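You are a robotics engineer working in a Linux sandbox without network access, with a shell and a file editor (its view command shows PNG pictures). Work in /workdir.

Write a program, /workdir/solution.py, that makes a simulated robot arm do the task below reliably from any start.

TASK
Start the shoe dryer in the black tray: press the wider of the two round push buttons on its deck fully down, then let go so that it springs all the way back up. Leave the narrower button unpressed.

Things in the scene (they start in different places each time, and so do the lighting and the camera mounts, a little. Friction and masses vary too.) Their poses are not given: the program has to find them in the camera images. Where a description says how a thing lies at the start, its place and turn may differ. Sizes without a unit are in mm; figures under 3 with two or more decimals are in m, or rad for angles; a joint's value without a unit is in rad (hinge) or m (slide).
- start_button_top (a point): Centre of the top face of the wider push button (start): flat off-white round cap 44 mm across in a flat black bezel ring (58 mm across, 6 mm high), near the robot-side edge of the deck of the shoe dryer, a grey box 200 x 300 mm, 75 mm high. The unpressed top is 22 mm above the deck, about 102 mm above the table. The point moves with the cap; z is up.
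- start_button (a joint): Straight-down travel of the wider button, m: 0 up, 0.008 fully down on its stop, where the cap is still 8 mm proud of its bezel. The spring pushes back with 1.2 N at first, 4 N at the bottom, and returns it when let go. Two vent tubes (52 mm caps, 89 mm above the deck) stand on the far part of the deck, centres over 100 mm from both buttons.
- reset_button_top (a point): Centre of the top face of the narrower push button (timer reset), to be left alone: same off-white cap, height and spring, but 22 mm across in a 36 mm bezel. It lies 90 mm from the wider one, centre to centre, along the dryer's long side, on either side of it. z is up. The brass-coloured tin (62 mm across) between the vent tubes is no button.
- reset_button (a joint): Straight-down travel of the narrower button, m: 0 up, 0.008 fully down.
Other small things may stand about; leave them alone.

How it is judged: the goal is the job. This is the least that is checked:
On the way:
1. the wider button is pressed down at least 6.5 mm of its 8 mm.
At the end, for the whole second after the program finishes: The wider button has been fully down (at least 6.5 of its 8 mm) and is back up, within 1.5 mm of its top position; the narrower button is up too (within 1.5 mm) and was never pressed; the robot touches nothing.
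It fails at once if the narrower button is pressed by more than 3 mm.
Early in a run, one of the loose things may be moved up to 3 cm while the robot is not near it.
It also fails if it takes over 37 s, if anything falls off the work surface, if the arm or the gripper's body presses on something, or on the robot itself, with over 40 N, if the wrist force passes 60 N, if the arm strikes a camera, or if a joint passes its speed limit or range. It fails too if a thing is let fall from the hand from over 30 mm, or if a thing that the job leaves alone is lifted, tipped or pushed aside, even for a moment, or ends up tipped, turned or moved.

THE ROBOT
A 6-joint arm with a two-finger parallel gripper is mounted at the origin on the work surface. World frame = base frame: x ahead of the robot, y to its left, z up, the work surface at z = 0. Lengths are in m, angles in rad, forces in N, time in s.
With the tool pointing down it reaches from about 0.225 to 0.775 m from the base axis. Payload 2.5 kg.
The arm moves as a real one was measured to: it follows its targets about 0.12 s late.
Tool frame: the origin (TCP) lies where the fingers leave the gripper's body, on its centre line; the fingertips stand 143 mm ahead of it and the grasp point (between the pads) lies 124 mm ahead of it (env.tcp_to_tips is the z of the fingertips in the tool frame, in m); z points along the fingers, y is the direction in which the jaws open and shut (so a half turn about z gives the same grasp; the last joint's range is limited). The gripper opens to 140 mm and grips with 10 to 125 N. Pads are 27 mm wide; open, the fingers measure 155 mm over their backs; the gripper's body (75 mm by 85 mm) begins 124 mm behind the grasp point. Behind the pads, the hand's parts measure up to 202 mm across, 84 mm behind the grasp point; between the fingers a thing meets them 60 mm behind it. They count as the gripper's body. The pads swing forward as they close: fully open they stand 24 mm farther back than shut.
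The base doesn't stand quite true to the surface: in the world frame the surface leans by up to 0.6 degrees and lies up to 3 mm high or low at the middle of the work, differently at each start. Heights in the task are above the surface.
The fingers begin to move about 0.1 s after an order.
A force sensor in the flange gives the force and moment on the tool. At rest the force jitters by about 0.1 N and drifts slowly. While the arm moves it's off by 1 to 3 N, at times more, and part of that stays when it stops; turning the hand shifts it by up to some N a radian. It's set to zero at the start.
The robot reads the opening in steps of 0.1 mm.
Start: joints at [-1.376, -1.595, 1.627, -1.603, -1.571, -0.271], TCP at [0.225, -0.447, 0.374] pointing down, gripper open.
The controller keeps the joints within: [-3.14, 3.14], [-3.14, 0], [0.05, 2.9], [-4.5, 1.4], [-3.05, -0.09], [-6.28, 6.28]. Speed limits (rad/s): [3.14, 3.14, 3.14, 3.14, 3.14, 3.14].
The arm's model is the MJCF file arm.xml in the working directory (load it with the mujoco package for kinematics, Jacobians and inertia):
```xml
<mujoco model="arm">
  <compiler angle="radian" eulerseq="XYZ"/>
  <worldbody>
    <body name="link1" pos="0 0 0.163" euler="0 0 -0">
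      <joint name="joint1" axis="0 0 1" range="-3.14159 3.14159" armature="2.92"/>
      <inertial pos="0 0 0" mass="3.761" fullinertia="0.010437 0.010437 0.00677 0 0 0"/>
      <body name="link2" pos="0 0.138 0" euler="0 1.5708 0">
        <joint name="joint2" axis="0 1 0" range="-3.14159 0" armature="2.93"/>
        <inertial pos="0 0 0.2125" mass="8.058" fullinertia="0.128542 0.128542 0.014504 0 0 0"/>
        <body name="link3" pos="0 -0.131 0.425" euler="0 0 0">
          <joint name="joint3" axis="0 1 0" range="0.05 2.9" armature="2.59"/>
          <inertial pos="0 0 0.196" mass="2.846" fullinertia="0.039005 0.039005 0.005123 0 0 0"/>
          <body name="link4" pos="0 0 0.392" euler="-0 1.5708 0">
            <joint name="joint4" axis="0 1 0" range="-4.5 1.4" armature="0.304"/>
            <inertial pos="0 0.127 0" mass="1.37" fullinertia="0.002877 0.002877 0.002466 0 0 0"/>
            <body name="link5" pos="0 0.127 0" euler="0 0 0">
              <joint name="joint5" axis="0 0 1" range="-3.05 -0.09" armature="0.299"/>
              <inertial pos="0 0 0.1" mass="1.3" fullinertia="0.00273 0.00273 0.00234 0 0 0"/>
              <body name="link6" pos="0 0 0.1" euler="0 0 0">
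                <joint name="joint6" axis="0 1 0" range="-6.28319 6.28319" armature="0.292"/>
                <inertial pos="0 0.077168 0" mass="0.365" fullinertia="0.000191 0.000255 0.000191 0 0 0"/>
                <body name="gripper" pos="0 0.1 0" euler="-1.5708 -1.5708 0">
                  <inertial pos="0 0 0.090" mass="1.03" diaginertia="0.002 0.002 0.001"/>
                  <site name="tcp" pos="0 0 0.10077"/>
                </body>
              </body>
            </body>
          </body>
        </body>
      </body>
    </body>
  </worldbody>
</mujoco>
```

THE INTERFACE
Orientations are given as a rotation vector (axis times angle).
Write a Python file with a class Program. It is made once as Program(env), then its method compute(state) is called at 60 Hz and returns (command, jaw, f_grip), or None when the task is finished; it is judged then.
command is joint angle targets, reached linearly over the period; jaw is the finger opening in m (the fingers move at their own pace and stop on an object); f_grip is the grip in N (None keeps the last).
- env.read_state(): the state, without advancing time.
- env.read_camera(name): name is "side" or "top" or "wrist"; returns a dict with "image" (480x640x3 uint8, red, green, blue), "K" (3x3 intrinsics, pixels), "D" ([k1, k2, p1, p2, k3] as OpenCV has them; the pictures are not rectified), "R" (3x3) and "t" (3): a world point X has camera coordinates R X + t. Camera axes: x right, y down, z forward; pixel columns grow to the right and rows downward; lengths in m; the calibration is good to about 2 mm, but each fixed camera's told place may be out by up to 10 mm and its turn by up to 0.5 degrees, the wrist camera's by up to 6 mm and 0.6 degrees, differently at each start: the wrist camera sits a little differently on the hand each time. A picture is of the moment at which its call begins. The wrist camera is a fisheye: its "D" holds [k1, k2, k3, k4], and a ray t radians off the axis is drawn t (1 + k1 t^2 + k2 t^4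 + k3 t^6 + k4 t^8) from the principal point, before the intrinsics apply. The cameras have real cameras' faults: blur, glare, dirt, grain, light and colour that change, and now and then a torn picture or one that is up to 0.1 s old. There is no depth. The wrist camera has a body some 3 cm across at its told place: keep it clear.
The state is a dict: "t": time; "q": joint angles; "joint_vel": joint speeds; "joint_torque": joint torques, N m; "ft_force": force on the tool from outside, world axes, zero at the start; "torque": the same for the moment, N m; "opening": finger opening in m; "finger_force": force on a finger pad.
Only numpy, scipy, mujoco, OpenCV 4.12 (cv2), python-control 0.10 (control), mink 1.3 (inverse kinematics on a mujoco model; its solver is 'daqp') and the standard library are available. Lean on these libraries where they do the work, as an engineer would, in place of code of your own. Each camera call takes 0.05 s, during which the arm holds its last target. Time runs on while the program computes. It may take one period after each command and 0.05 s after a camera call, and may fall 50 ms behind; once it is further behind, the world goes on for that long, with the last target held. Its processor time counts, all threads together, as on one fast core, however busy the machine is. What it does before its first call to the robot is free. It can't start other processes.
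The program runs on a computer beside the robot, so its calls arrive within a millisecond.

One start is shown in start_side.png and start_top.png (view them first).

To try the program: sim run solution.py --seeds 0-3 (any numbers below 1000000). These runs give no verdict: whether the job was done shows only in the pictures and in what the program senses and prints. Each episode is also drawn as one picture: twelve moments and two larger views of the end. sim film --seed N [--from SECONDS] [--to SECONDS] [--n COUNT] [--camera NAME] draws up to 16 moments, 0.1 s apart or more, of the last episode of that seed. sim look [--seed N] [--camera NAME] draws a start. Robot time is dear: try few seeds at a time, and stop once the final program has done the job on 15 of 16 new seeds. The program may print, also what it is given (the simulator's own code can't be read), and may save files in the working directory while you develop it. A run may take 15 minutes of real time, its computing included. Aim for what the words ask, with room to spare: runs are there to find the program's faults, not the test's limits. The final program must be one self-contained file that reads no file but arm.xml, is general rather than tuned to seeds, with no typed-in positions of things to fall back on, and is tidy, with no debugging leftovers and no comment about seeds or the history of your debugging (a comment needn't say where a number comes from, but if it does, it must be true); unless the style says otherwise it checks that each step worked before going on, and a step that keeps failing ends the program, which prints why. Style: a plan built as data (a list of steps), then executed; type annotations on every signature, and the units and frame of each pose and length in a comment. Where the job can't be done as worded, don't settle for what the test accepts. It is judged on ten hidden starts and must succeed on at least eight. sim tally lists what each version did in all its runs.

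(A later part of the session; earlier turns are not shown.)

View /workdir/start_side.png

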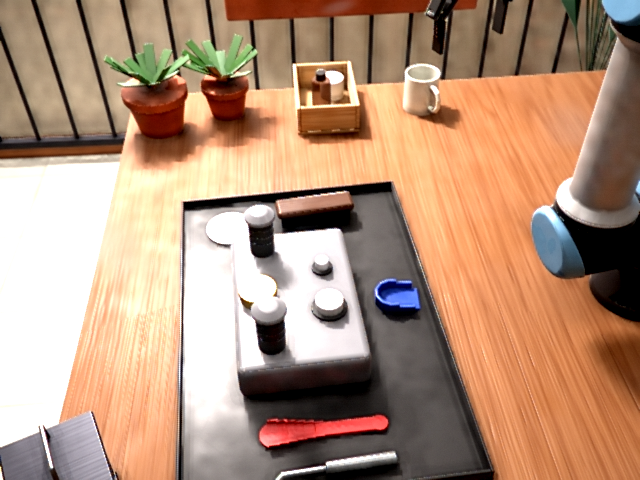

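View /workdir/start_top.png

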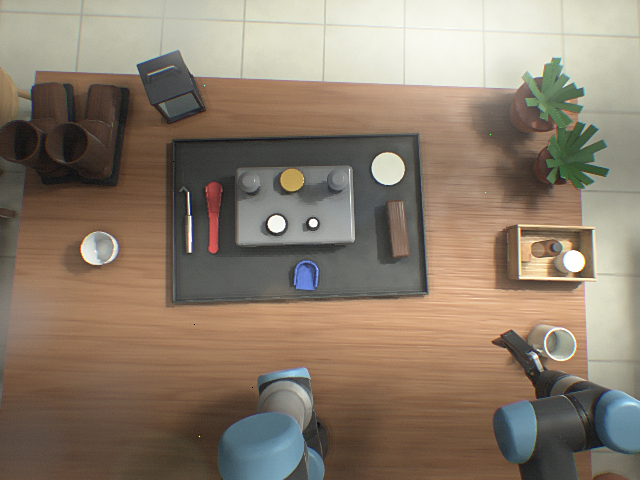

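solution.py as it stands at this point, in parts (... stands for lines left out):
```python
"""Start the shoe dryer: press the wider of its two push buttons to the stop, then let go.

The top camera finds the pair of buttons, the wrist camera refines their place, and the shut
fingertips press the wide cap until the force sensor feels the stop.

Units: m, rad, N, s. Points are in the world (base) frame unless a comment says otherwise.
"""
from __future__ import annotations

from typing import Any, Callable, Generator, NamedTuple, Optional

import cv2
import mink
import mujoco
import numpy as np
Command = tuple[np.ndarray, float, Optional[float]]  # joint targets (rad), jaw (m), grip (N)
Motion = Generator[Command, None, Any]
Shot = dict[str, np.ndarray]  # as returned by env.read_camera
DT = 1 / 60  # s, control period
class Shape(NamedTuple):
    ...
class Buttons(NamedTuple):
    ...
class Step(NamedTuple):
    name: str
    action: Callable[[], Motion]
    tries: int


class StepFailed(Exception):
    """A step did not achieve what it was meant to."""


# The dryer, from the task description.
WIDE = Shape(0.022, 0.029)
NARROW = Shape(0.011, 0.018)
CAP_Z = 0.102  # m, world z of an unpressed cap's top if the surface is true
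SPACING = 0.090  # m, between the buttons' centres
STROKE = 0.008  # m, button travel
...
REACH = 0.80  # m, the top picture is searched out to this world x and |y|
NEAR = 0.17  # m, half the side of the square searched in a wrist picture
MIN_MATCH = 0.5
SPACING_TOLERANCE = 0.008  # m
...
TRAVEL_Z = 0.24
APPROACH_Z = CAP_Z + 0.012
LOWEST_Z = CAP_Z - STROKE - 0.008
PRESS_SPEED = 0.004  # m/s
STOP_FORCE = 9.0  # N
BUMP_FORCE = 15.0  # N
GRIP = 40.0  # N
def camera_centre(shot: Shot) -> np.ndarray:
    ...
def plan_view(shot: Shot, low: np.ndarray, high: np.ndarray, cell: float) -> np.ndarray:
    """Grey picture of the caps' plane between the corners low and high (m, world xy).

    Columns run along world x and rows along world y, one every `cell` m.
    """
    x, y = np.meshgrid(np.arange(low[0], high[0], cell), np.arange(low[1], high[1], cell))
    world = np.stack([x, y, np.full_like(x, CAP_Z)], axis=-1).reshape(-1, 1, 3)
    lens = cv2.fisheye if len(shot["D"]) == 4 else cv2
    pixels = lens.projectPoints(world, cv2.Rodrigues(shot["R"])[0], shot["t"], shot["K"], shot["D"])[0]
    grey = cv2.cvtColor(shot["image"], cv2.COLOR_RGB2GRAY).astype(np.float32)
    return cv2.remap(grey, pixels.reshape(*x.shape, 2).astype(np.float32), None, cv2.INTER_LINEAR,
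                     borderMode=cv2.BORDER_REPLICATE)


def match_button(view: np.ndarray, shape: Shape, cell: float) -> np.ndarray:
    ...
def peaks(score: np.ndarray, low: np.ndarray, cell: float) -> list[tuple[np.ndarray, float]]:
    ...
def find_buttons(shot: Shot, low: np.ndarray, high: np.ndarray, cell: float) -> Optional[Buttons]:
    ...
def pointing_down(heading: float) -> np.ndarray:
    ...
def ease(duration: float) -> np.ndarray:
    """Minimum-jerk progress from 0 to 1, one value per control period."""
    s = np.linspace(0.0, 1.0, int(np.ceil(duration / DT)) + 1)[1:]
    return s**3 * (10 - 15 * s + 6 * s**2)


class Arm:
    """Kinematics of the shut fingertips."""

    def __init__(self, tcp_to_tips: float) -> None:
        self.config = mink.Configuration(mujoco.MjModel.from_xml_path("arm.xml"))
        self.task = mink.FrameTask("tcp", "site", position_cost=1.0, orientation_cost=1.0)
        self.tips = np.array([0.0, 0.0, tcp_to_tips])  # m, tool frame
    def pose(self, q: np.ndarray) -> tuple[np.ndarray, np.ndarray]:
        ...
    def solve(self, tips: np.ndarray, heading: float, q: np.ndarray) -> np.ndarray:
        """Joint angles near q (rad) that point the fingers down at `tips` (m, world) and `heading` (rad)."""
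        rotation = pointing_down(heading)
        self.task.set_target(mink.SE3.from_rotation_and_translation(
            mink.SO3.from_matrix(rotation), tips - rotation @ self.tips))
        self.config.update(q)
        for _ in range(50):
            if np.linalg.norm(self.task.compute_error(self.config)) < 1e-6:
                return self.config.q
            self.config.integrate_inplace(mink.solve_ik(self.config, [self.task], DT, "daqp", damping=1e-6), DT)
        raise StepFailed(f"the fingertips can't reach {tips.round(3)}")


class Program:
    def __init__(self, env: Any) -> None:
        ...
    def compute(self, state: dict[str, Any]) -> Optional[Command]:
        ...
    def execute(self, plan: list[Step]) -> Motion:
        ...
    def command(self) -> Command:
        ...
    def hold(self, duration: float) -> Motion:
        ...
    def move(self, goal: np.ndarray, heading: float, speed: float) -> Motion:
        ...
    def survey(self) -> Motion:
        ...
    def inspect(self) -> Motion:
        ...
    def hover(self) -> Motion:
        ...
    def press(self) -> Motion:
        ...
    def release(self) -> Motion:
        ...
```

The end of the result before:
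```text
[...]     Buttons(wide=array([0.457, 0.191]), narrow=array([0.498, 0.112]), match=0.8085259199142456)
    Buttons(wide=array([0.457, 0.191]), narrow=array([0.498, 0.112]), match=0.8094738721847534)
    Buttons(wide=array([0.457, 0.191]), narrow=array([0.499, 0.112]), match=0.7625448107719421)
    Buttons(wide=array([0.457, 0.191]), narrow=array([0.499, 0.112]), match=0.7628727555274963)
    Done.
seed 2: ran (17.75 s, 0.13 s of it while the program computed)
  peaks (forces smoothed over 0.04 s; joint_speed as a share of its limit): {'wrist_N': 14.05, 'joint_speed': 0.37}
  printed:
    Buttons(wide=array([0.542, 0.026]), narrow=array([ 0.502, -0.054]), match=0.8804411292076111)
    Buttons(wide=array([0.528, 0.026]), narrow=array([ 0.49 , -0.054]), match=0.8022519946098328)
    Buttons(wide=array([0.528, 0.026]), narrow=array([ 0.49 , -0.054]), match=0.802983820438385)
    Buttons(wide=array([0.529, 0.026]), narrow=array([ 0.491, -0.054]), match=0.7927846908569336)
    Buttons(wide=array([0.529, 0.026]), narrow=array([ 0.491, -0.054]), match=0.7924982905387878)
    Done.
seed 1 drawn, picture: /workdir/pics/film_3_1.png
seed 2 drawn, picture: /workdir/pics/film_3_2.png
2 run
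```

```bash
cd /workdir; cat > an.py <<'E'
import solution as S,pickle,glob,cv2,numpy as np,sys
n=int(sys.argv[1]); A=S.Arm(.1431)
rows=[];pl=[]
for f in sorted(glob.glob('data/r*'))[-n:]:
    log,shots=pickle.load(open(f,'rb'))
    w=[c['image'][...,::-1] for n_,t,c in shots if n_=='wrist']; sd=[c['image'][...,::-1] for n_,t,c in shots if n_=='side']
    rows.append(np.hstack([w[0],w[2],w[3]])); rows.append(np.hstack(sd[:3]))
    T=np.array([s['t'] for s,c in log]);Z=np.array([A.pose(s['q'])[0][2] for s,c in log]);F=np.array([s['ft_force'] for s,c in log]);C=np.array([A.pose(c)[0][2] if c is not None else 0 for s,c in log])
    for i in np.nonzero(Z<.118)[0][::8]: print(f'{T[i]:.2f} z {Z[i]*1e3:.2f} c {C[i]*1e3:.2f}',F[i].round(2))
    print()
cv2.imwrite('m.png',np.vstack(rows))
E
python an.py 2; python -c "import matplotlib"
```

View /workdir/m.png

View /workdir/pics/film_3_1.png

```text
5.70 z 117.99 c 114.45 [0.58 0.75 0.28]
5.83 z 114.68 c 114.00 [0.22 0.89 0.57]
5.97 z 114.05 c 114.00 [-0.07  0.75  0.57]
6.10 z 114.00 c 114.00 [0.13 0.91 0.69]
6.23 z 114.00 c 113.93 [0.11 0.8  0.55]
6.37 z 113.85 c 113.40 [0.1  1.09 0.71]
6.50 z 113.37 c 112.87 [-0.11  0.56  0.34]
6.63 z 112.84 c 112.33 [-0.26  0.73  0.36]
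6.77 z 112.30 c 111.80 [0.48 0.96 0.26]
6.90 z 111.77 c 111.27 [0.14 0.83 0.6 ]
7.03 z 111.24 c 110.73 [0.07 1.01 0.48]
7.17 z 110.70 c 110.20 [0.27 0.85 0.48]
7.30 z 110.17 c 109.67 [0.07 0.85 0.7 ]
7.43 z 109.63 c 109.13 [-0.    0.73  0.67]
7.57 z 109.10 c 108.60 [-0.06  0.97  0.69]
7.70 z 108.57 c 108.07 [0.03 1.12 0.26]
7.83 z 108.03 c 107.53 [-0.04  0.47  0.32]
7.97 z 107.50 c 107.00 [0.1  0.68 0.57]
8.10 z 106.97 c 106.47 [0.34 0.67 1.03]
8.23 z 106.43 c 105.93 [0.04 0.9  0.63]
8.37 z 105.90 c 105.40 [-0.01  0.94  0.5 ]
8.50 z 105.37 c 104.87 [0.42 0.65 0.29]
8.63 z 104.84 c 104.33 [0.19 0.51 0.35]
8.77 z 104.31 c 103.80 [0.1  0.59 0.12]
8.90 z 103.77 c 103.27 [0.46 0.83 0.27]
9.03 z 103.23 c 102.73 [0.03 0.79 0.16]
9.17 z 102.70 c 102.20 [0.29 0.49 0.3 ]
9.30 z 102.17 c 101.67 [0.34 0.53 0.24]
9.43 z 101.69 c 101.13 [0.03 1.3  1.77]
9.57 z 101.18 c 100.60 [-0.12  0.82  1.83]
9.70 z 100.65 c 100.07 [-0.29  0.74  2.14]
9.83 z 100.13 c 99.53 [-0.43  0.86  2.2 ]
9.97 z 99.60 c 99.00 [-0.71  0.77  2.46]
10.10 z 99.08 c 98.47 [-0.67  1.02  2.18]
10.23 z 98.56 c 97.93 [-0.92  0.78  2.56]
10.37 z 98.03 c 97.40 [-0.79  0.98  2.8 ]
10.50 z 97.51 c 96.87 [-0.93  1.09  2.99]
10.63 z 96.99 c 96.33 [-1.1   1.05  2.53]
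10.77 z 96.47 c 95.80 [-0.8   1.04  3.26]
10.90 z 95.94 c 95.27 [-0.91  1.12  3.76]
11.03 z 95.42 c 94.73 [-0.91  0.91  3.63]
11.17 z 94.89 c 94.20 [-1.25  1.3   3.95]
11.30 z 94.38 c 93.67 [-1.36  1.37  4.32]
11.43 z 93.91 c 93.13 [-2.68  1.94  8.09]
11.57 z 93.78 c 93.07 [-5.31  1.72 12.93]
11.70 z 93.76 c 93.07 [-5.4   1.9  13.33]
11.83 z 93.77 c 93.07 [-5.31  1.77 13.46]
11.97 z 93.77 c 93.20 [-5.44  1.87 13.38]
12.20 z 93.92 c 94.27 [-3.03  1.4   7.07]
12.33 z 94.55 c 95.33 [-1.12  1.24  3.82]
12.47 z 95.57 c 96.40 [-1.35  0.74  3.3 ]
12.60 z 96.61 c 97.47 [-1.41  0.83  2.46]
12.73 z 97.65 c 98.53 [-0.83  0.9   2.37]
12.87 z 98.70 c 99.60 [-1.19  1.57  2.39]
13.00 z 99.76 c 100.67 [-0.7   0.8   1.37]
13.13 z 100.80 c 101.73 [-0.7   1.08  1.13]
13.27 z 101.85 c 102.80 [-0.53  1.41  0.61]
13.40 z 102.87 c 103.87 [ 0.19  0.56 -0.18]
13.53 z 103.93 c 104.93 [-0.04  1.03 -0.51]
13.67 z 105.00 c 106.00 [ 0.35  0.7  -0.39]
13.80 z 106.06 c 107.07 [ 0.24  0.62 -0.56]
13.93 z 107.13 c 108.13 [ 0.63  0.75 -0.72]
14.07 z 108.20 c 109.20 [ 0.54  0.72 -0.52]
14.20 z 109.26 c 110.27 [ 0.27  0.64 -0.51]
14.33 z 110.33 c 111.33 [ 0.44  1.39 -0.55]
14.47 z 111.39 c 112.40 [ 0.01  0.92 -0.45]
14.60 z 112.46 c 113.47 [ 0.21  1.11 -0.3 ]
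14.73 z 113.52 c 114.17 [ 0.17  0.94 -0.24]
14.87 z 114.47 c 117.86 [ 0.38  0.81 -1.  ]

5.95 z 117.36 c 114.29 [ 0.19  6.33 -0.33]
6.08 z 114.52 c 114.00 [1.3  5.8  0.51]
6.22 z 114.04 c 114.00 [0.77 6.2  0.44]
6.35 z 114.01 c 114.00 [0.76 5.94 0.21]
6.48 z 114.00 c 113.87 [0.83 6.16 0.41]
6.62 z 113.79 c 113.33 [0.68 6.15 0.36]
6.75 z 113.30 c 112.80 [0.94 6.23 0.57]
6.88 z 112.78 c 112.27 [0.96 6.4  0.4 ]
7.02 z 112.23 c 111.73 [1.15 6.17 0.63]
7.15 z 111.70 c 111.20 [0.92 6.31 0.65]
7.28 z 111.17 c 110.67 [1.07 5.77 0.4 ]
7.42 z 110.64 c 110.13 [0.7  5.83 0.42]
7.55 z 110.11 c 109.60 [0.66 5.86 0.53]
7.68 z 109.57 c 109.07 [0.88 5.6  0.72]
7.82 z 109.04 c 108.53 [0.74 6.03 1.12]
7.95 z 108.50 c 108.00 [1.19 5.94 0.68]
8.08 z 107.97 c 107.47 [0.98 5.92 0.87]
8.22 z 107.44 c 106.93 [1.1  6.3  0.35]
8.35 z 106.90 c 106.40 [0.86 5.94 0.66]
8.48 z 106.37 c 105.87 [1.03 6.07 0.37]
8.62 z 105.84 c 105.33 [0.8  6.16 0.49]
8.75 z 105.30 c 104.80 [1.03 6.02 0.67]
8.88 z 104.77 c 104.27 [0.66 5.94 0.67]
9.02 z 104.23 c 103.73 [0.77 5.99 0.32]
9.15 z 103.71 c 103.20 [1.02 6.04 0.77]
9.28 z 103.17 c 102.67 [1.03 6.24 0.57]
9.42 z 102.67 c 102.13 [0.33 6.18 1.6 ]
9.55 z 102.16 c 101.60 [0.52 6.21 1.87]
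9.68 z 101.64 c 101.07 [0.35 5.96 2.02]
9.82 z 101.11 c 100.53 [0.25 5.99 2.5 ]
9.95 z 100.58 c 100.00 [-0.27  5.93  2.24]
10.08 z 100.06 c 99.47 [0.24 5.81 2.65]
10.22 z 99.53 c 98.93 [0.19 5.69 2.67]
10.35 z 99.00 c 98.40 [-0.26  5.58  3.02]
10.48 z 98.47 c 97.87 [-0.07  5.76  3.29]
10.62 z 97.95 c 97.33 [0.05 6.02 3.11]
10.75 z 97.42 c 96.80 [-0.25  5.97  3.34]
10.88 z 96.90 c 96.27 [-0.22  5.66  3.66]
11.02 z 96.37 c 95.73 [-0.55  5.8   3.84]
11.15 z 95.85 c 95.20 [-0.55  5.81  3.56]
11.28 z 95.32 c 94.67 [-0.63  5.68  4.13]
11.42 z 94.79 c 94.13 [-0.92  5.69  4.7 ]
11.55 z 94.57 c 93.93 [-4.36  5.   13.04]
11.68 z 94.55 c 93.93 [-4.97  4.64 13.72]
11.82 z 94.55 c 93.93 [-5.05  4.69 13.79]
11.95 z 94.55 c 93.93 [-5.24  4.71 13.88]
12.18 z 94.64 c 94.87 [-3.7   5.02 10.32]
12.32 z 95.14 c 95.93 [-0.99  5.47  3.92]
12.45 z 96.12 c 97.00 [-0.86  5.52  3.84]
12.58 z 97.17 c 98.07 [-0.63  6.02  2.97]
12.72 z 98.23 c 99.13 [-0.98  5.65  3.11]
12.85 z 99.28 c 100.20 [-0.26  6.1   2.24]
12.98 z 100.33 c 101.27 [0.05 5.57 1.68]
13.12 z 101.38 c 102.33 [0.12 6.17 1.41]
13.25 z 102.44 c 103.40 [0.47 6.21 1.01]
13.38 z 103.47 c 104.47 [ 0.95  6.43 -0.37]
13.52 z 104.53 c 105.53 [ 0.98  6.31 -0.13]
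13.65 z 105.60 c 106.60 [ 1.34  6.1  -0.53]
13.78 z 106.66 c 107.67 [ 0.95  6.04 -0.49]
13.92 z 107.73 c 108.73 [ 0.83  6.31 -0.47]
14.05 z 108.79 c 109.80 [ 1.1   6.02 -0.37]
14.18 z 109.87 c 110.87 [1.67 5.91 0.08]
14.32 z 110.93 c 111.93 [ 0.69  6.13 -0.48]
14.45 z 111.99 c 113.00 [ 0.25  6.37 -0.59]
14.58 z 113.06 c 114.07 [ 0.55  6.42 -0.7 ]
14.72 z 113.97 c 115.31 [ 0.82  6.07 -0.41]
14.85 z 116.02 c 122.42 [ 0.89  6.33 -0.22]
```

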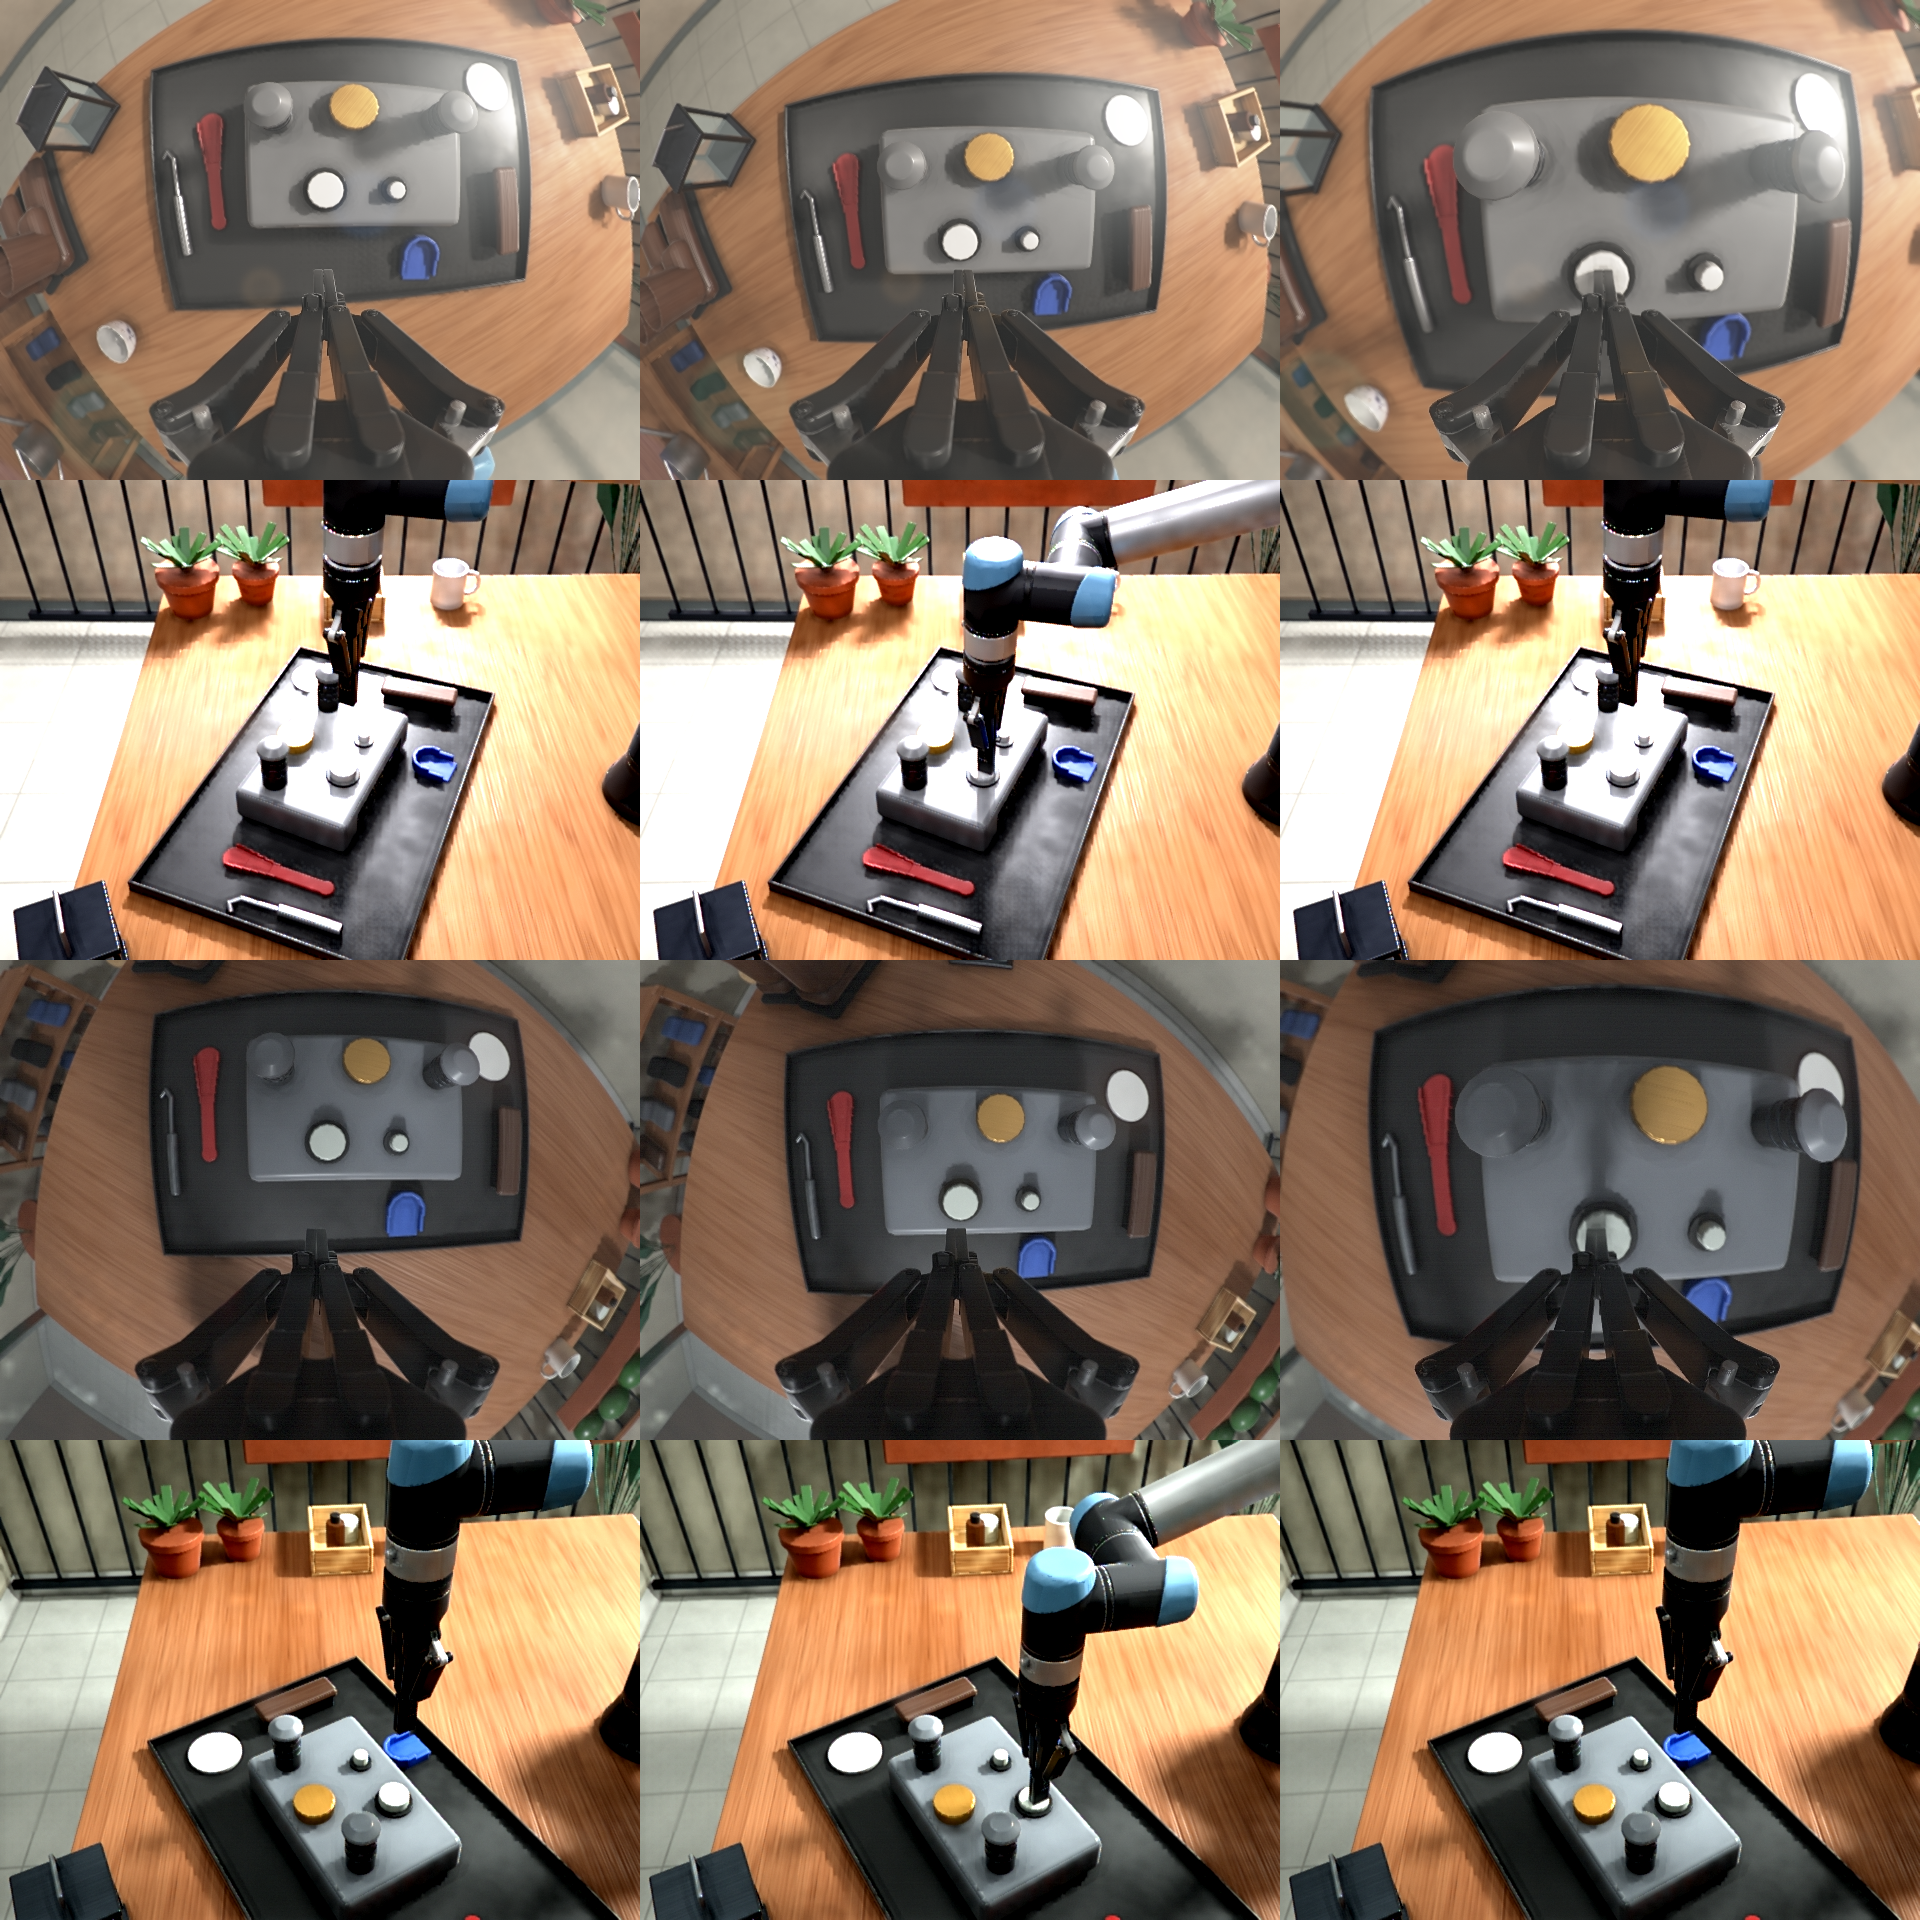

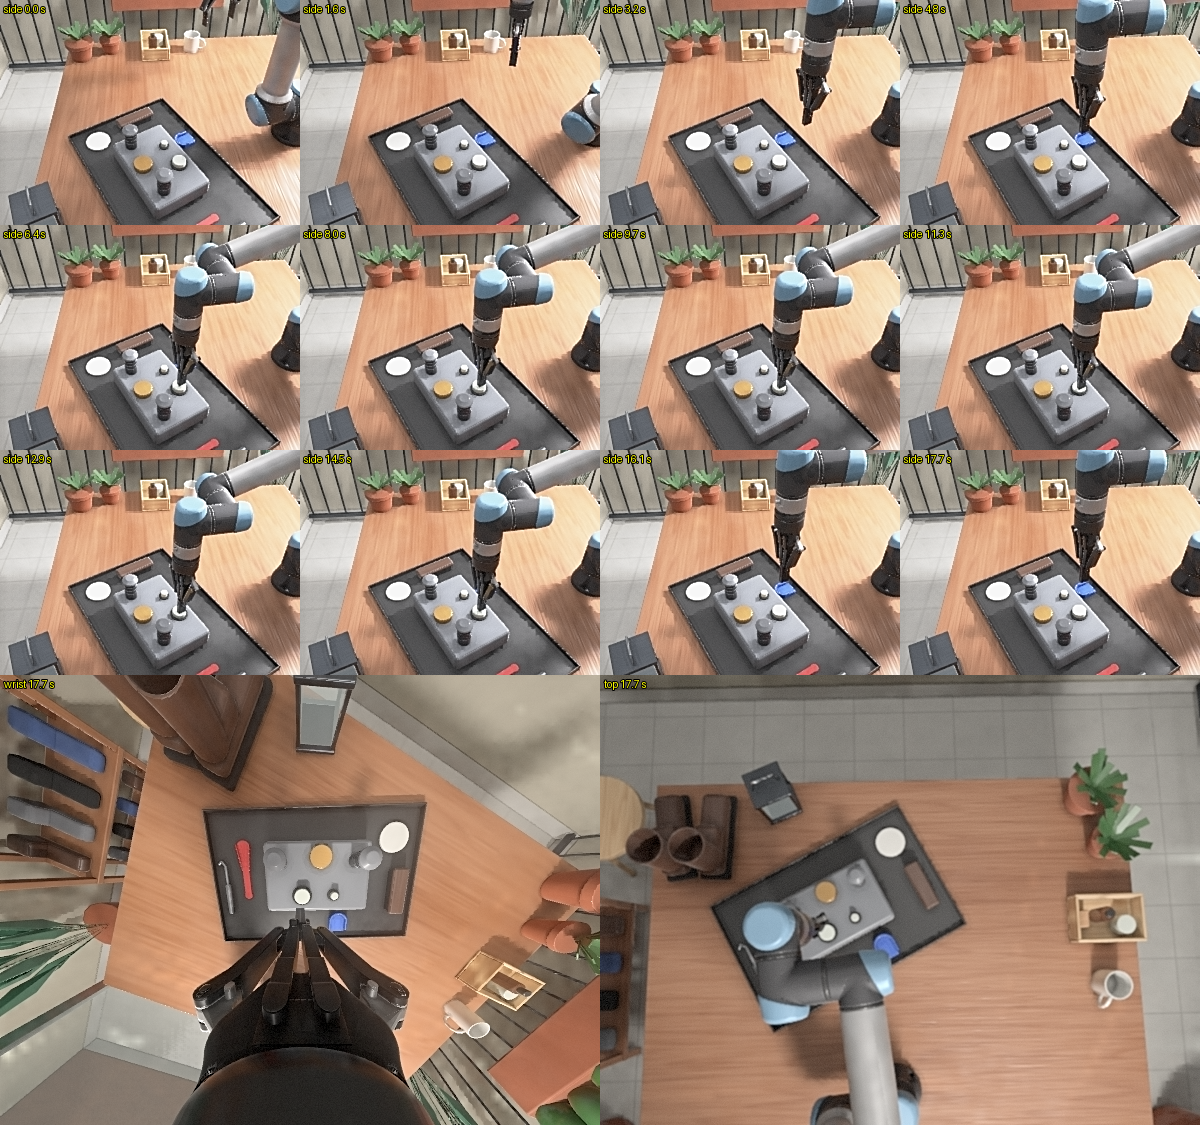

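```bash
cd /workdir; cat > an2.py <<'E'
import solution as S,pickle,glob,cv2,numpy as np,sys
A=S.Arm(.1431);out=[]
for f in sorted(glob.glob('data/r*'))[-2:]:
    log,shots=pickle.load(open(f,'rb'))
    n,t,c=[s for s in shots if s[0]=='wrist'][3]
    q=[s['q'] for s,_ in log if s['t']==t][0]; p,R=A.pose(q)
    P=np.array([p+R@[x,y,0] for x,y in [(0,0),(.0135,.007),(.0135,-.007)]])
    uv=cv2.fisheye.projectPoints(P[:,None],cv2.Rodrigues(c['R'])[0],c['t'],c['K'],c['D'])[0][:,0]
    im=cv2.resize(c['image'][220:340,260:380,::-1],None,fx=6,fy=6,interpolation=cv2.INTER_CUBIC)
    for u in uv: cv2.circle(im,tuple(((u-[260,220]+.5)*6).astype(int)),4,(0,0,255),-1)
    out.append(im)
    Z=np.array([A.pose(s['q'])[0][2] for s,c in log]);F=np.array([s['ft_force'] for s,c in log]);k=Z.argmin()
    print('max F in transit',np.abs(F[:330]-F[0]).max(0),'opening',log[200][0]['opening'])
    for sl in (slice(0,k),slice(k,None)):
        z,fz=Z[sl],F[sl,2];m=(z<.113)&(z>Z[k]+.001);z,fz=z[m],fz[m]
        top=np.arange(Z[k],.113,.0001);d=top[:,None]-z
        r=(fz-np.where(d>0,1.2+350*d,0)).std(1);print('travel',top[r.argmin()]-Z[k],r.min(),fz.std())
cv2.imwrite('m.png',np.hstack(out))
E
python an2.py
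```

View /workdir/m.png

```text
max F in transit [2.8508551  3.7676851  4.27760734] opening 0.0
travel 0.008300000000000238 0.2345196713542634 1.1834086675286652
travel 0.008300000000000238 0.23695404527309194 1.415467419862016
max F in transit [5.54401574 7.95701291 5.13903182] opening 0.0
travel 0.008300000000000238 0.21098522142011175 1.2221445287649098
travel 0.00840000000000024 0.3295078938831829 1.5650239114327438
```

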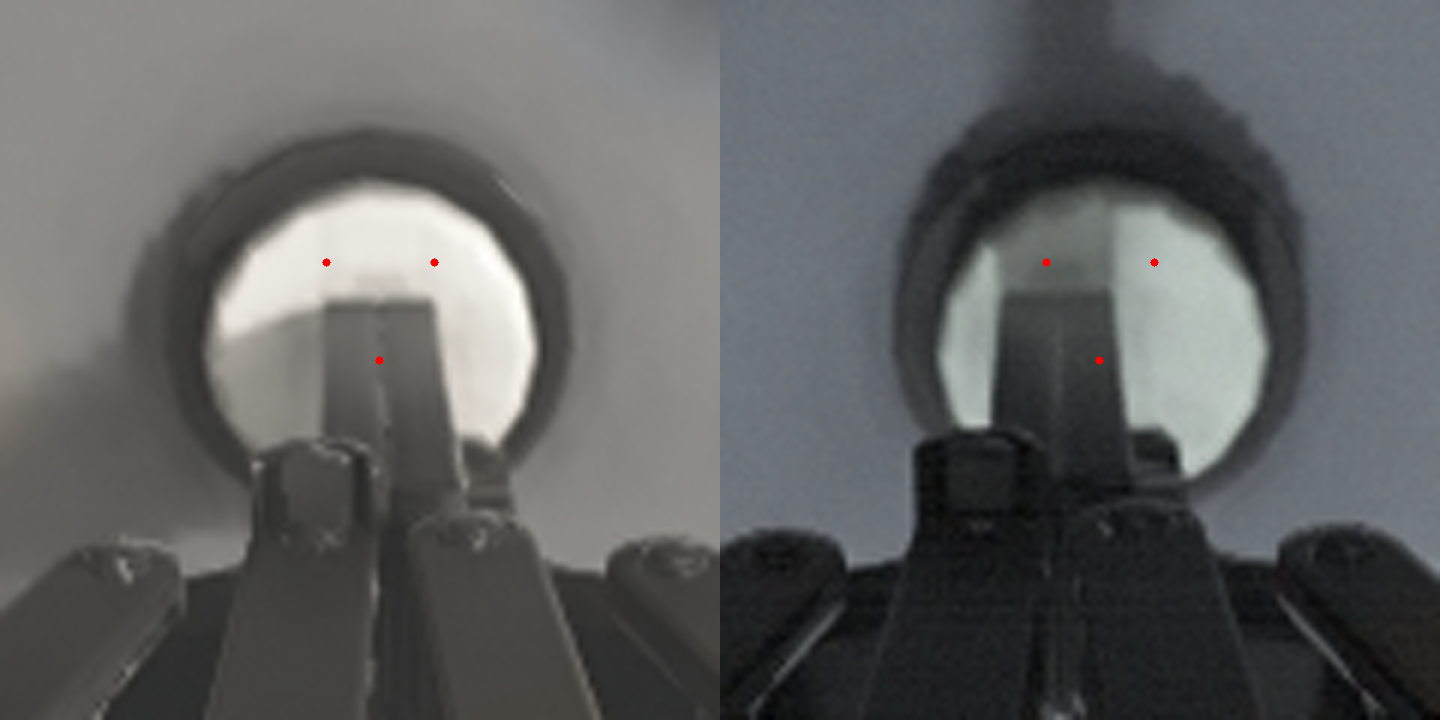

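```bash
cd /workdir; cat > solution.py <<'E'
"""Start the shoe dryer: press the wider of its two push buttons to the stop, then let go.

The top camera finds the pair of buttons and the wrist camera refines their place. The shut
fingertips then press the wide cap until they feel its stop. The spring's force on the way down
and on the way up tells how far the cap went down and how far it came back.

Units: m, rad, N, s. Points are in the world (base) frame unless a comment says otherwise.
A heading is the angle of the tool's x axis about world z, with the fingers pointing down.
"""
from __future__ import annotations

from collections import Counter
from typing import Any, Callable, Generator, NamedTuple, Optional

import cv2
import mink
import mujoco
import numpy as np

Command = tuple[np.ndarray, float, float]  # joint targets (rad), jaw opening (m), grip (N)
Motion = Generator[Command, None, None]
Shot = dict[str, np.ndarray]  # as returned by env.read_camera
Trace = list[tuple[float, float]]  # fingertip height (m, world z), upward force on the tool (N)


class Shape(NamedTuple):
    cap_radius: float  # m
    bezel_radius: float  # m


class Buttons(NamedTuple):
    wide: np.ndarray  # m, world xy of the wide cap's centre
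    narrow: np.ndarray  # m, world xy of the narrow cap's centre
    match: float  # the poorer of the two template correlations


class Step(NamedTuple):
    name: str
    action: Callable[[], Motion]
    tries: int
    resume_at: str  # the step to go back to after a failed try


class StepFailed(Exception):
    """A step did not achieve what it was meant to."""


DT = 1 / 60  # s, control period

# The dryer, from the task description.
WIDE = Shape(0.022, 0.029)
NARROW = Shape(0.011, 0.018)
SPACING = 0.090  # m, between the buttons' centres
CAP_Z = 0.102  # m, world z of an unpressed cap's top if the surface is true
STROKE = 0.008  # m, button travel
SPRING_TOP, SPRING_BOTTOM = 1.2, 4.0  # N, at the two ends of the stroke

# Vision.
TOP_LOW, TOP_HIGH = np.array([0.2, -0.8]), np.array([0.8, 0.8])  # m, world xy: the reach ahead
TOP_CELL, WRIST_CELL = 0.002, 0.001  # m, resolution of the plan views
WRIST_RANGE = 0.17  # m, how far from the expected wide cap a wrist picture is searched
MIN_MATCH = 0.55  # least template correlation of a button
SPACING_TOLERANCE = 0.008  # m
AGREEMENT = 0.005  # m, between two sightings of a cap that has not moved
MAX_PICTURES = 6  # per sighting

# Heights of the shut fingertips: m, world z.
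TRAVEL_Z = 0.25  # well above the vent tubes
APPROACH_Z = CAP_Z + 0.012  # clear of the cap even if the surface lies high
LOWEST_Z = CAP_Z - STROKE - 0.008  # past the stop even if the surface lies low

# Motion and touch.
TRAVEL_SPEED, VERTICAL_SPEED = 0.25, 0.08  # m/s, mean
TURN_SPEED = 0.8  # rad/s, mean
PRESS_SPEED, RELEASE_SPEED = 0.004, 0.007  # m/s
SETTLE = 0.4  # s, for the arm to catch up with its target
ARRIVAL_TOLERANCE = 0.002  # m
SHUT_TOLERANCE = 0.002  # m, jaw opening
STROKE_TOLERANCE = 0.001  # m
GRIP = 40.0  # N
STOP_FORCE = 9.0  # N, more than the spring and the sensor's error together
BUMP_FORCE = 25.0  # N, change of force that ends a free move


def plan_view(shot: Shot, low: np.ndarray, high: np.ndarray, cell: float) -> np.ndarray:
    """Grey picture of the caps' plane between the corners low and high (m, world xy).

    Columns run along world x and rows along world y, one every `cell` m.
    """
    x, y = np.meshgrid(np.arange(low[0], high[0], cell), np.arange(low[1], high[1], cell))
    world = np.stack([x, y, np.full_like(x, CAP_Z)], axis=-1).reshape(-1, 1, 3)
    lens = cv2.fisheye if len(shot["D"]) == 4 else cv2
    pixels, _ = lens.projectPoints(world, cv2.Rodrigues(shot["R"])[0], shot["t"], shot["K"], shot["D"])
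    grey = cv2.cvtColor(shot["image"], cv2.COLOR_RGB2GRAY).astype(np.float32)
    return cv2.remap(grey, pixels.reshape(*x.shape, 2).astype(np.float32), None, cv2.INTER_LINEAR,
                     borderMode=cv2.BORDER_REPLICATE)


def match_button(view: np.ndarray, shape: Shape, cell: float) -> np.ndarray:
    """Correlation of a plan view (`cell` m per pixel) with a white cap in a black ring on grey."""
    cap, bezel = shape.cap_radius / cell, shape.bezel_radius / cell  # pixels
    half = int(bezel + 0.004 / cell)  # pixels, taking in 4 mm of the deck
    radius = np.hypot(*np.mgrid[-half:half + 1, -half:half + 1])
    template = np.interp(radius, [cap - 1, cap + 1, bezel - 1, bezel + 1], [1.0, 0.0, 0.0, 0.5])
    padded = cv2.copyMakeBorder(view, half, half, half, half, cv2.BORDER_REPLICATE)
    return cv2.matchTemplate(padded, template.astype(np.float32), cv2.TM_CCOEFF_NORMED)


def peaks(score: np.ndarray, low: np.ndarray, cell: float) -> list[tuple[np.ndarray, float]]:
    """Good local maxima of a plan view's correlation map, as (world xy in m, correlation)."""
    rows, cols = np.nonzero((score >= cv2.dilate(score, np.ones((7, 7)))) & (score > MIN_MATCH))
    return [(low + cell * np.array([c, r]), float(score[r, c])) for r, c in zip(rows, cols)]


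def find_buttons(shot: Shot, low: np.ndarray, high: np.ndarray, cell: float) -> Optional[Buttons]:
    """The best wide and narrow button, rightly spaced, between low and high (m, world xy)."""
    view = plan_view(shot, low, high, cell)
    wides, narrows = (peaks(match_button(view, shape, cell), low, cell) for shape in (WIDE, NARROW))
    pairs = [Buttons(wide, narrow, min(wide_match, narrow_match))
             for wide, wide_match in wides for narrow, narrow_match in narrows
             if abs(np.linalg.norm(wide - narrow) - SPACING) < SPACING_TOLERANCE]
    return max(pairs, key=lambda pair: pair.match, default=None)


def spring_travel(trace: Trace, stop_z: float) -> float:
    """How far above stop_z (m, world z) the spring pushed on the fingertips, in m.

    Fits the spring's known curve to the trace, leaving the sensor's offset free.
    """
    samples = np.array([(z, force) for z, force in trace if z > stop_z + STROKE_TOLERANCE])
    if len(samples) == 0:
        return 0.0
    height, force = (samples - [stop_z, 0.0]).T
    travels = np.arange(0.0, height.max(), 0.0001)  # m, candidates
    depth = travels[:, None] - height
    spring = np.where(depth > 0, SPRING_TOP + (SPRING_BOTTOM - SPRING_TOP) * depth / STROKE, 0.0)
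    return float(travels[np.argmin(np.std(force - spring, axis=1))])


def pointing_down(heading: float) -> np.ndarray:
    """Rotation from tool to world frame at a heading (rad)."""
    c, s = np.cos(heading), np.sin(heading)
    return np.array([[c, s, 0.0], [s, -c, 0.0], [0.0, 0.0, -1.0]])


def ease(duration: float) -> np.ndarray:
    """Minimum-jerk progress from 0 to 1 over `duration` s, one value per control period."""
    s = np.linspace(0.0, 1.0, int(np.ceil(duration / DT)) + 1)[1:]
    return s**3 * (10 - 15 * s + 6 * s**2)


class Arm:
    """Kinematics of the shut fingertips."""

    def __init__(self, tcp_to_tips: float) -> None:
        self.config = mink.Configuration(mujoco.MjModel.from_xml_path("arm.xml"))
        self.task = mink.FrameTask("tcp", "site", position_cost=1.0, orientation_cost=1.0)
        self.tips = np.array([0.0, 0.0, tcp_to_tips])  # m, tool frame

    def pose(self, q: np.ndarray) -> tuple[np.ndarray, float]:
        """Fingertip position (m, world) and heading (rad) at joint angles q (rad)."""
        self.config.update(q)
        tcp = self.config.get_transform_frame_to_world("tcp", "site")
        x_axis = tcp.rotation().as_matrix()[:, 0]
        return tcp.apply(self.tips), float(np.arctan2(x_axis[1], x_axis[0]))

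    def solve(self, tips: np.ndarray, heading: float, q: np.ndarray) -> np.ndarray:
        """Joint angles near q (rad) that put the fingertips at `tips` (m, world) and a heading (rad)."""
        rotation = pointing_down(heading)
        self.task.set_target(mink.SE3.from_rotation_and_translation(
            mink.SO3.from_matrix(rotation), tips - rotation @ self.tips))
        self.config.update(q)
        for _ in range(50):
            if np.linalg.norm(self.task.compute_error(self.config)) < 1e-6:
                return self.config.q
            velocity = mink.solve_ik(self.config, [self.task], DT, "daqp", damping=1e-6)
            self.config.integrate_inplace(velocity, DT)
        raise StepFailed(f"the fingertips can't reach {tips.round(3)}")


class Program:
    def __init__(self, env: Any) -> None:
        self.env = env
        self.arm = Arm(env.tcp_to_tips)
        self.state = env.read_state()
        self.q = np.array(self.state["q"])  # rad, last joint targets
        self.home, self.home_heading = self.arm.pose(self.q)  # m, world; rad
        shot = env.read_camera("wrist")
        camera = -shot["R"].T @ shot["t"]  # m, world
        self.tips_to_camera = pointing_down(self.home_heading).T @ (camera - self.home)  # m, tool axes

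        self.buttons: Optional[Buttons] = None
        self.heading = self.home_heading  # rad, of the hand while it works on the dryer
        self.stop_z = 0.0  # m, world z of the fingertips with the button on its stop
        self.travel = 0.0  # m, how far the button was felt to go down

        plan = [
            Step("survey", self.survey, tries=3, resume_at="survey"),
            Step("inspect", self.inspect, tries=3, resume_at="survey"),
            Step("hover", self.hover, tries=3, resume_at="inspect"),
            Step("lower", self.lower, tries=2, resume_at="inspect"),
            Step("press", self.press, tries=2, resume_at="inspect"),
            Step("release", self.release, tries=1, resume_at="inspect"),
            Step("withdraw", self.withdraw, tries=2, resume_at="withdraw"),
        ]
        self.run = self.execute(plan)

    def compute(self, state: dict[str, Any]) -> Optional[Command]:
        self.state = state
        return next(self.run, None)

    def execute(self, plan: list[Step]) -> Motion:
        """Run the steps in order. After a failure, lift clear, then go back or give up."""
        names = [step.name for step in plan]
        failures: Counter[str] = Counter()
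        index = 0
        while index < len(plan):
            step = plan[index]
            try:
                yield from step.action()
                index += 1
            except StepFailed as why:
                failures[step.name] += 1
                print(f"Step '{step.name}' failed (try {failures[step.name]} of {step.tries}): {why}.")
                try:
                    yield from self.withdraw()
                except StepFailed as stuck:
                    print(f"Giving up, as the hand can't be lifted clear: {stuck}.")
                    return
                if failures[step.name] >= step.tries:
                    print(f"Giving up at step '{step.name}'.")
                    return
                index = names.index(step.resume_at)
        print("Done: the wide button was pressed to its stop and is back up.")

    # The steps.

    def survey(self) -> Motion:
        """Find the buttons with the top camera, with the arm out of its way."""
        if np.linalg.norm(self.tips() - self.home) > ARRIVAL_TOLERANCE:
            yield from self.move(self.home, self.home_heading, TRAVEL_SPEED)
        self.buttons = yield from self.sight("top", TOP_LOW, TOP_HIGH, TOP_CELL)
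        # The hand's wide side goes along the row of buttons, where it is farthest from the vent tubes.
        row = self.buttons.narrow - self.buttons.wide
        self.heading = float(np.arctan2(row[1], row[0]) % np.pi - np.pi / 2)

    def inspect(self) -> Motion:
        """Place the buttons with the wrist camera straight above the wide one."""
        offset = pointing_down(self.heading) @ self.tips_to_camera  # m, world axes
        yield from self.move(np.append(self.buttons.wide - offset[:2], TRAVEL_Z), self.heading, TRAVEL_SPEED)
        self.buttons = yield from self.sight_from_wrist()

    def hover(self) -> Motion:
        """Bring the shut fingertips above the wide button and see that it is still there."""
        yield from self.move(self.over_button(TRAVEL_Z), self.heading, TRAVEL_SPEED / 2)
        seen = yield from self.sight_from_wrist()
        shift = np.linalg.norm(seen.wide - self.buttons.wide)  # m
        if shift > AGREEMENT:
            self.buttons = seen
            raise StepFailed(f"the wide button has moved by {shift * 1000:.0f} mm")
        if self.state["opening"] > SHUT_TOLERANCE:
            raise StepFailed("the fingers are not shut")

    def lower(self) -> Motion:
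        """Go down to just above the cap."""
        yield from self.move(self.over_button(APPROACH_Z), self.heading, VERTICAL_SPEED)

    def press(self) -> Motion:
        """Creep down to the stop, and check that a whole stroke of the spring came before it."""
        trace: Trace = []
        unloaded = self.state["ft_force"][2]  # N
        for z in np.arange(APPROACH_Z, LOWEST_Z, -PRESS_SPEED * DT):
            yield from self.feel(z, trace)
            if self.state["ft_force"][2] - unloaded > STOP_FORCE:
                break
        else:
            raise StepFailed("no stop was felt")
        yield from self.hold(SETTLE)
        self.stop_z = self.tips()[2]
        self.travel = spring_travel(trace, self.stop_z)
        if self.travel < STROKE - STROKE_TOLERANCE:
            raise StepFailed(f"the button went down only {self.travel * 1000:.1f} mm")
        print(f"Pressed down {self.travel * 1000:.1f} mm.")

    def release(self) -> Motion:
        """Rise slowly, and check that the cap follows the fingertips all the way up."""
        trace: Trace = []
        for z in np.arange(self.arm.pose(self.q)[0][2], APPROACH_Z, RELEASE_SPEED * DT):
            yield from self.feel(z, trace)
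        rise = spring_travel(trace, self.stop_z)  # m
        if rise < self.travel - STROKE_TOLERANCE:
            raise StepFailed(f"the button came back up only {rise * 1000:.1f} mm")
        print(f"Sprang back {rise * 1000:.1f} mm.")

    def withdraw(self) -> Motion:
        """Go straight up to the travel height."""
        tips, heading = self.arm.pose(self.q)
        yield from self.move(np.append(tips[:2], TRAVEL_Z), heading, VERTICAL_SPEED, guarded=False)

    # Sensing.

    def tips(self) -> np.ndarray:
        """Measured fingertip position (m, world)."""
        return self.arm.pose(self.state["q"])[0]

    def sight(self, camera: str, low: np.ndarray, high: np.ndarray,
              cell: float) -> Generator[Command, None, Buttons]:
        """The buttons between low and high (m, world xy), once two pictures agree on them."""
        earlier: list[Buttons] = []
        for _ in range(MAX_PICTURES):
            seen = find_buttons(self.env.read_camera(camera), low, high, cell)
            yield from self.hold(0.1)
            if seen is not None:
                if any(np.linalg.norm(seen.wide - other.wide) < AGREEMENT for other in earlier):
                    return seen
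                earlier.append(seen)
        raise StepFailed(f"the {camera} camera does not show the two buttons")

    def sight_from_wrist(self) -> Generator[Command, None, Buttons]:
        """The buttons as the wrist camera sees them, near where they were last seen."""
        return self.sight("wrist", self.buttons.wide - WRIST_RANGE, self.buttons.wide + WRIST_RANGE, WRIST_CELL)

    # Motion. The jaws are kept shut throughout.

    def over_button(self, z: float) -> np.ndarray:
        """The point (m, world) on the wide button's axis at height z (m, world)."""
        return np.append(self.buttons.wide, z)

    def hold(self, duration: float) -> Motion:
        """Keep the present targets for `duration` s."""
        for _ in range(round(duration / DT)):
            yield self.q, 0.0, GRIP

    def aim(self, tips: np.ndarray, heading: float) -> Motion:
        """For one period, target a fingertip position (m, world) and heading (rad)."""
        self.q = self.arm.solve(tips, heading, self.q)
        yield from self.hold(DT)

    def feel(self, z: float, trace: Trace) -> Motion:
        """For one period, target height z (m, world) on the button's axis and note the force."""
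        yield from self.aim(self.over_button(z), self.heading)
        trace.append((self.tips()[2], self.state["ft_force"][2]))

    def move(self, goal: np.ndarray, heading: float, speed: float, guarded: bool = True) -> Motion:
        """Take the fingertips in a line to `goal` (m, world) and a heading (rad) at a mean speed (m/s)."""
        start, start_heading = self.arm.pose(self.q)
        turn = heading - start_heading  # rad
        unloaded = np.array(self.state["ft_force"])  # N, world axes
        for s in ease(max(0.5, np.linalg.norm(goal - start) / speed, abs(turn) / TURN_SPEED)):
            yield from self.aim(start + s * (goal - start), start_heading + s * turn)
            if guarded and np.linalg.norm(self.state["ft_force"] - unloaded) > BUMP_FORCE:
                self.q = np.array(self.state["q"])
                raise StepFailed("the hand ran into something")
        yield from self.hold(SETTLE)
        miss = np.linalg.norm(self.tips() - goal)  # m
        if miss > ARRIVAL_TOLERANCE:
            raise StepFailed(f"the fingertips stopped {miss * 1000:.1f} mm from their goal")
E
cat > mk.py <<'E'
s=open('solution.py').read()
s=s.replace("        self.stop_z = self.tips()[2]\n","        self.stop_z = self.tips()[2]; self.env.read_camera('wrist')\n")
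open('dev.py','w').write(s+open('tail.txt').read())
E
python mk.py; rm data/r*; sim run dev.py --seeds 10-15
```

```text
seed 10: ran (18.09 s, 0.14 s of it while the program computed)
  peaks (forces smoothed over 0.04 s; joint_speed as a share of its limit): {'wrist_N': 13.95, 'joint_speed': 0.33}
  printed:
    Pressed down 7.8 mm.
    Sprang back 8.4 mm.
    Done: the wide button was pressed to its stop and is back up.
seed 11: ran (20.6 s, 0.1 s of it while the program computed)
  peaks (forces smoothed over 0.04 s; joint_speed as a share of its limit): {'wrist_N': 15.3, 'joint_speed': 0.46}
  printed:
    Pressed down 8.3 mm.
    Sprang back 8.4 mm.
    Done: the wide button was pressed to its stop and is back up.
seed 12: ran (18.5 s, 0.12 s of it while the program computed)
  peaks (forces smoothed over 0.04 s; joint_speed as a share of its limit): {'wrist_N': 13.73, 'joint_speed': 0.38}
  printed:
    Pressed down 8.4 mm.
    Sprang back 8.4 mm.
    Done: the wide button was pressed to its stop and is back up.
seed 13: ran (19.11 s, 0.07 s of it while the program computed)
  peaks (forces smoothed over 0.04 s; joint_speed as a share of its limit): {'wrist_N': 13.45, 'joint_speed': 0.37}
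  printed:
    Pressed down 8.2 mm.
    Sprang back 8.3 mm.
    Done: the wide button was pressed to its stop and is back up.
seed 14: ran (18.36 s, 0.06 s of it while the program computed)
  peaks (forces smoothed over 0.04 s; joint_speed as a share of its limit): {'wrist_N': 14.33, 'joint_speed': 0.34}
  printed:
    Pressed down 8.3 mm.
    Sprang back 8.3 mm.
    Done: the wide button was pressed to its stop and is back up.
seed 15: ran (19.64 s, 0.11 s of it while the program computed)
  peaks (forces smoothed over 0.04 s; joint_speed as a share of its limit): {'wrist_N': 13.47, 'joint_speed': 0.36}
  printed:
    Pressed down 8.3 mm.
    Sprang back 8.4 mm.
    Done: the wide button was pressed to its stop and is back up.
seed 10 drawn, picture: /workdir/pics/film_9_10.png
seed 11 drawn, picture: /workdir/pics/film_9_11.png
seed 12 drawn, picture: /workdir/pics/film_9_12.png
seed 13 drawn, picture: /workdir/pics/film_9_13.png
seed 14 drawn, picture: /workdir/pics/film_9_14.png
seed 15 drawn, picture: /workdir/pics/film_9_15.png
6 run
```

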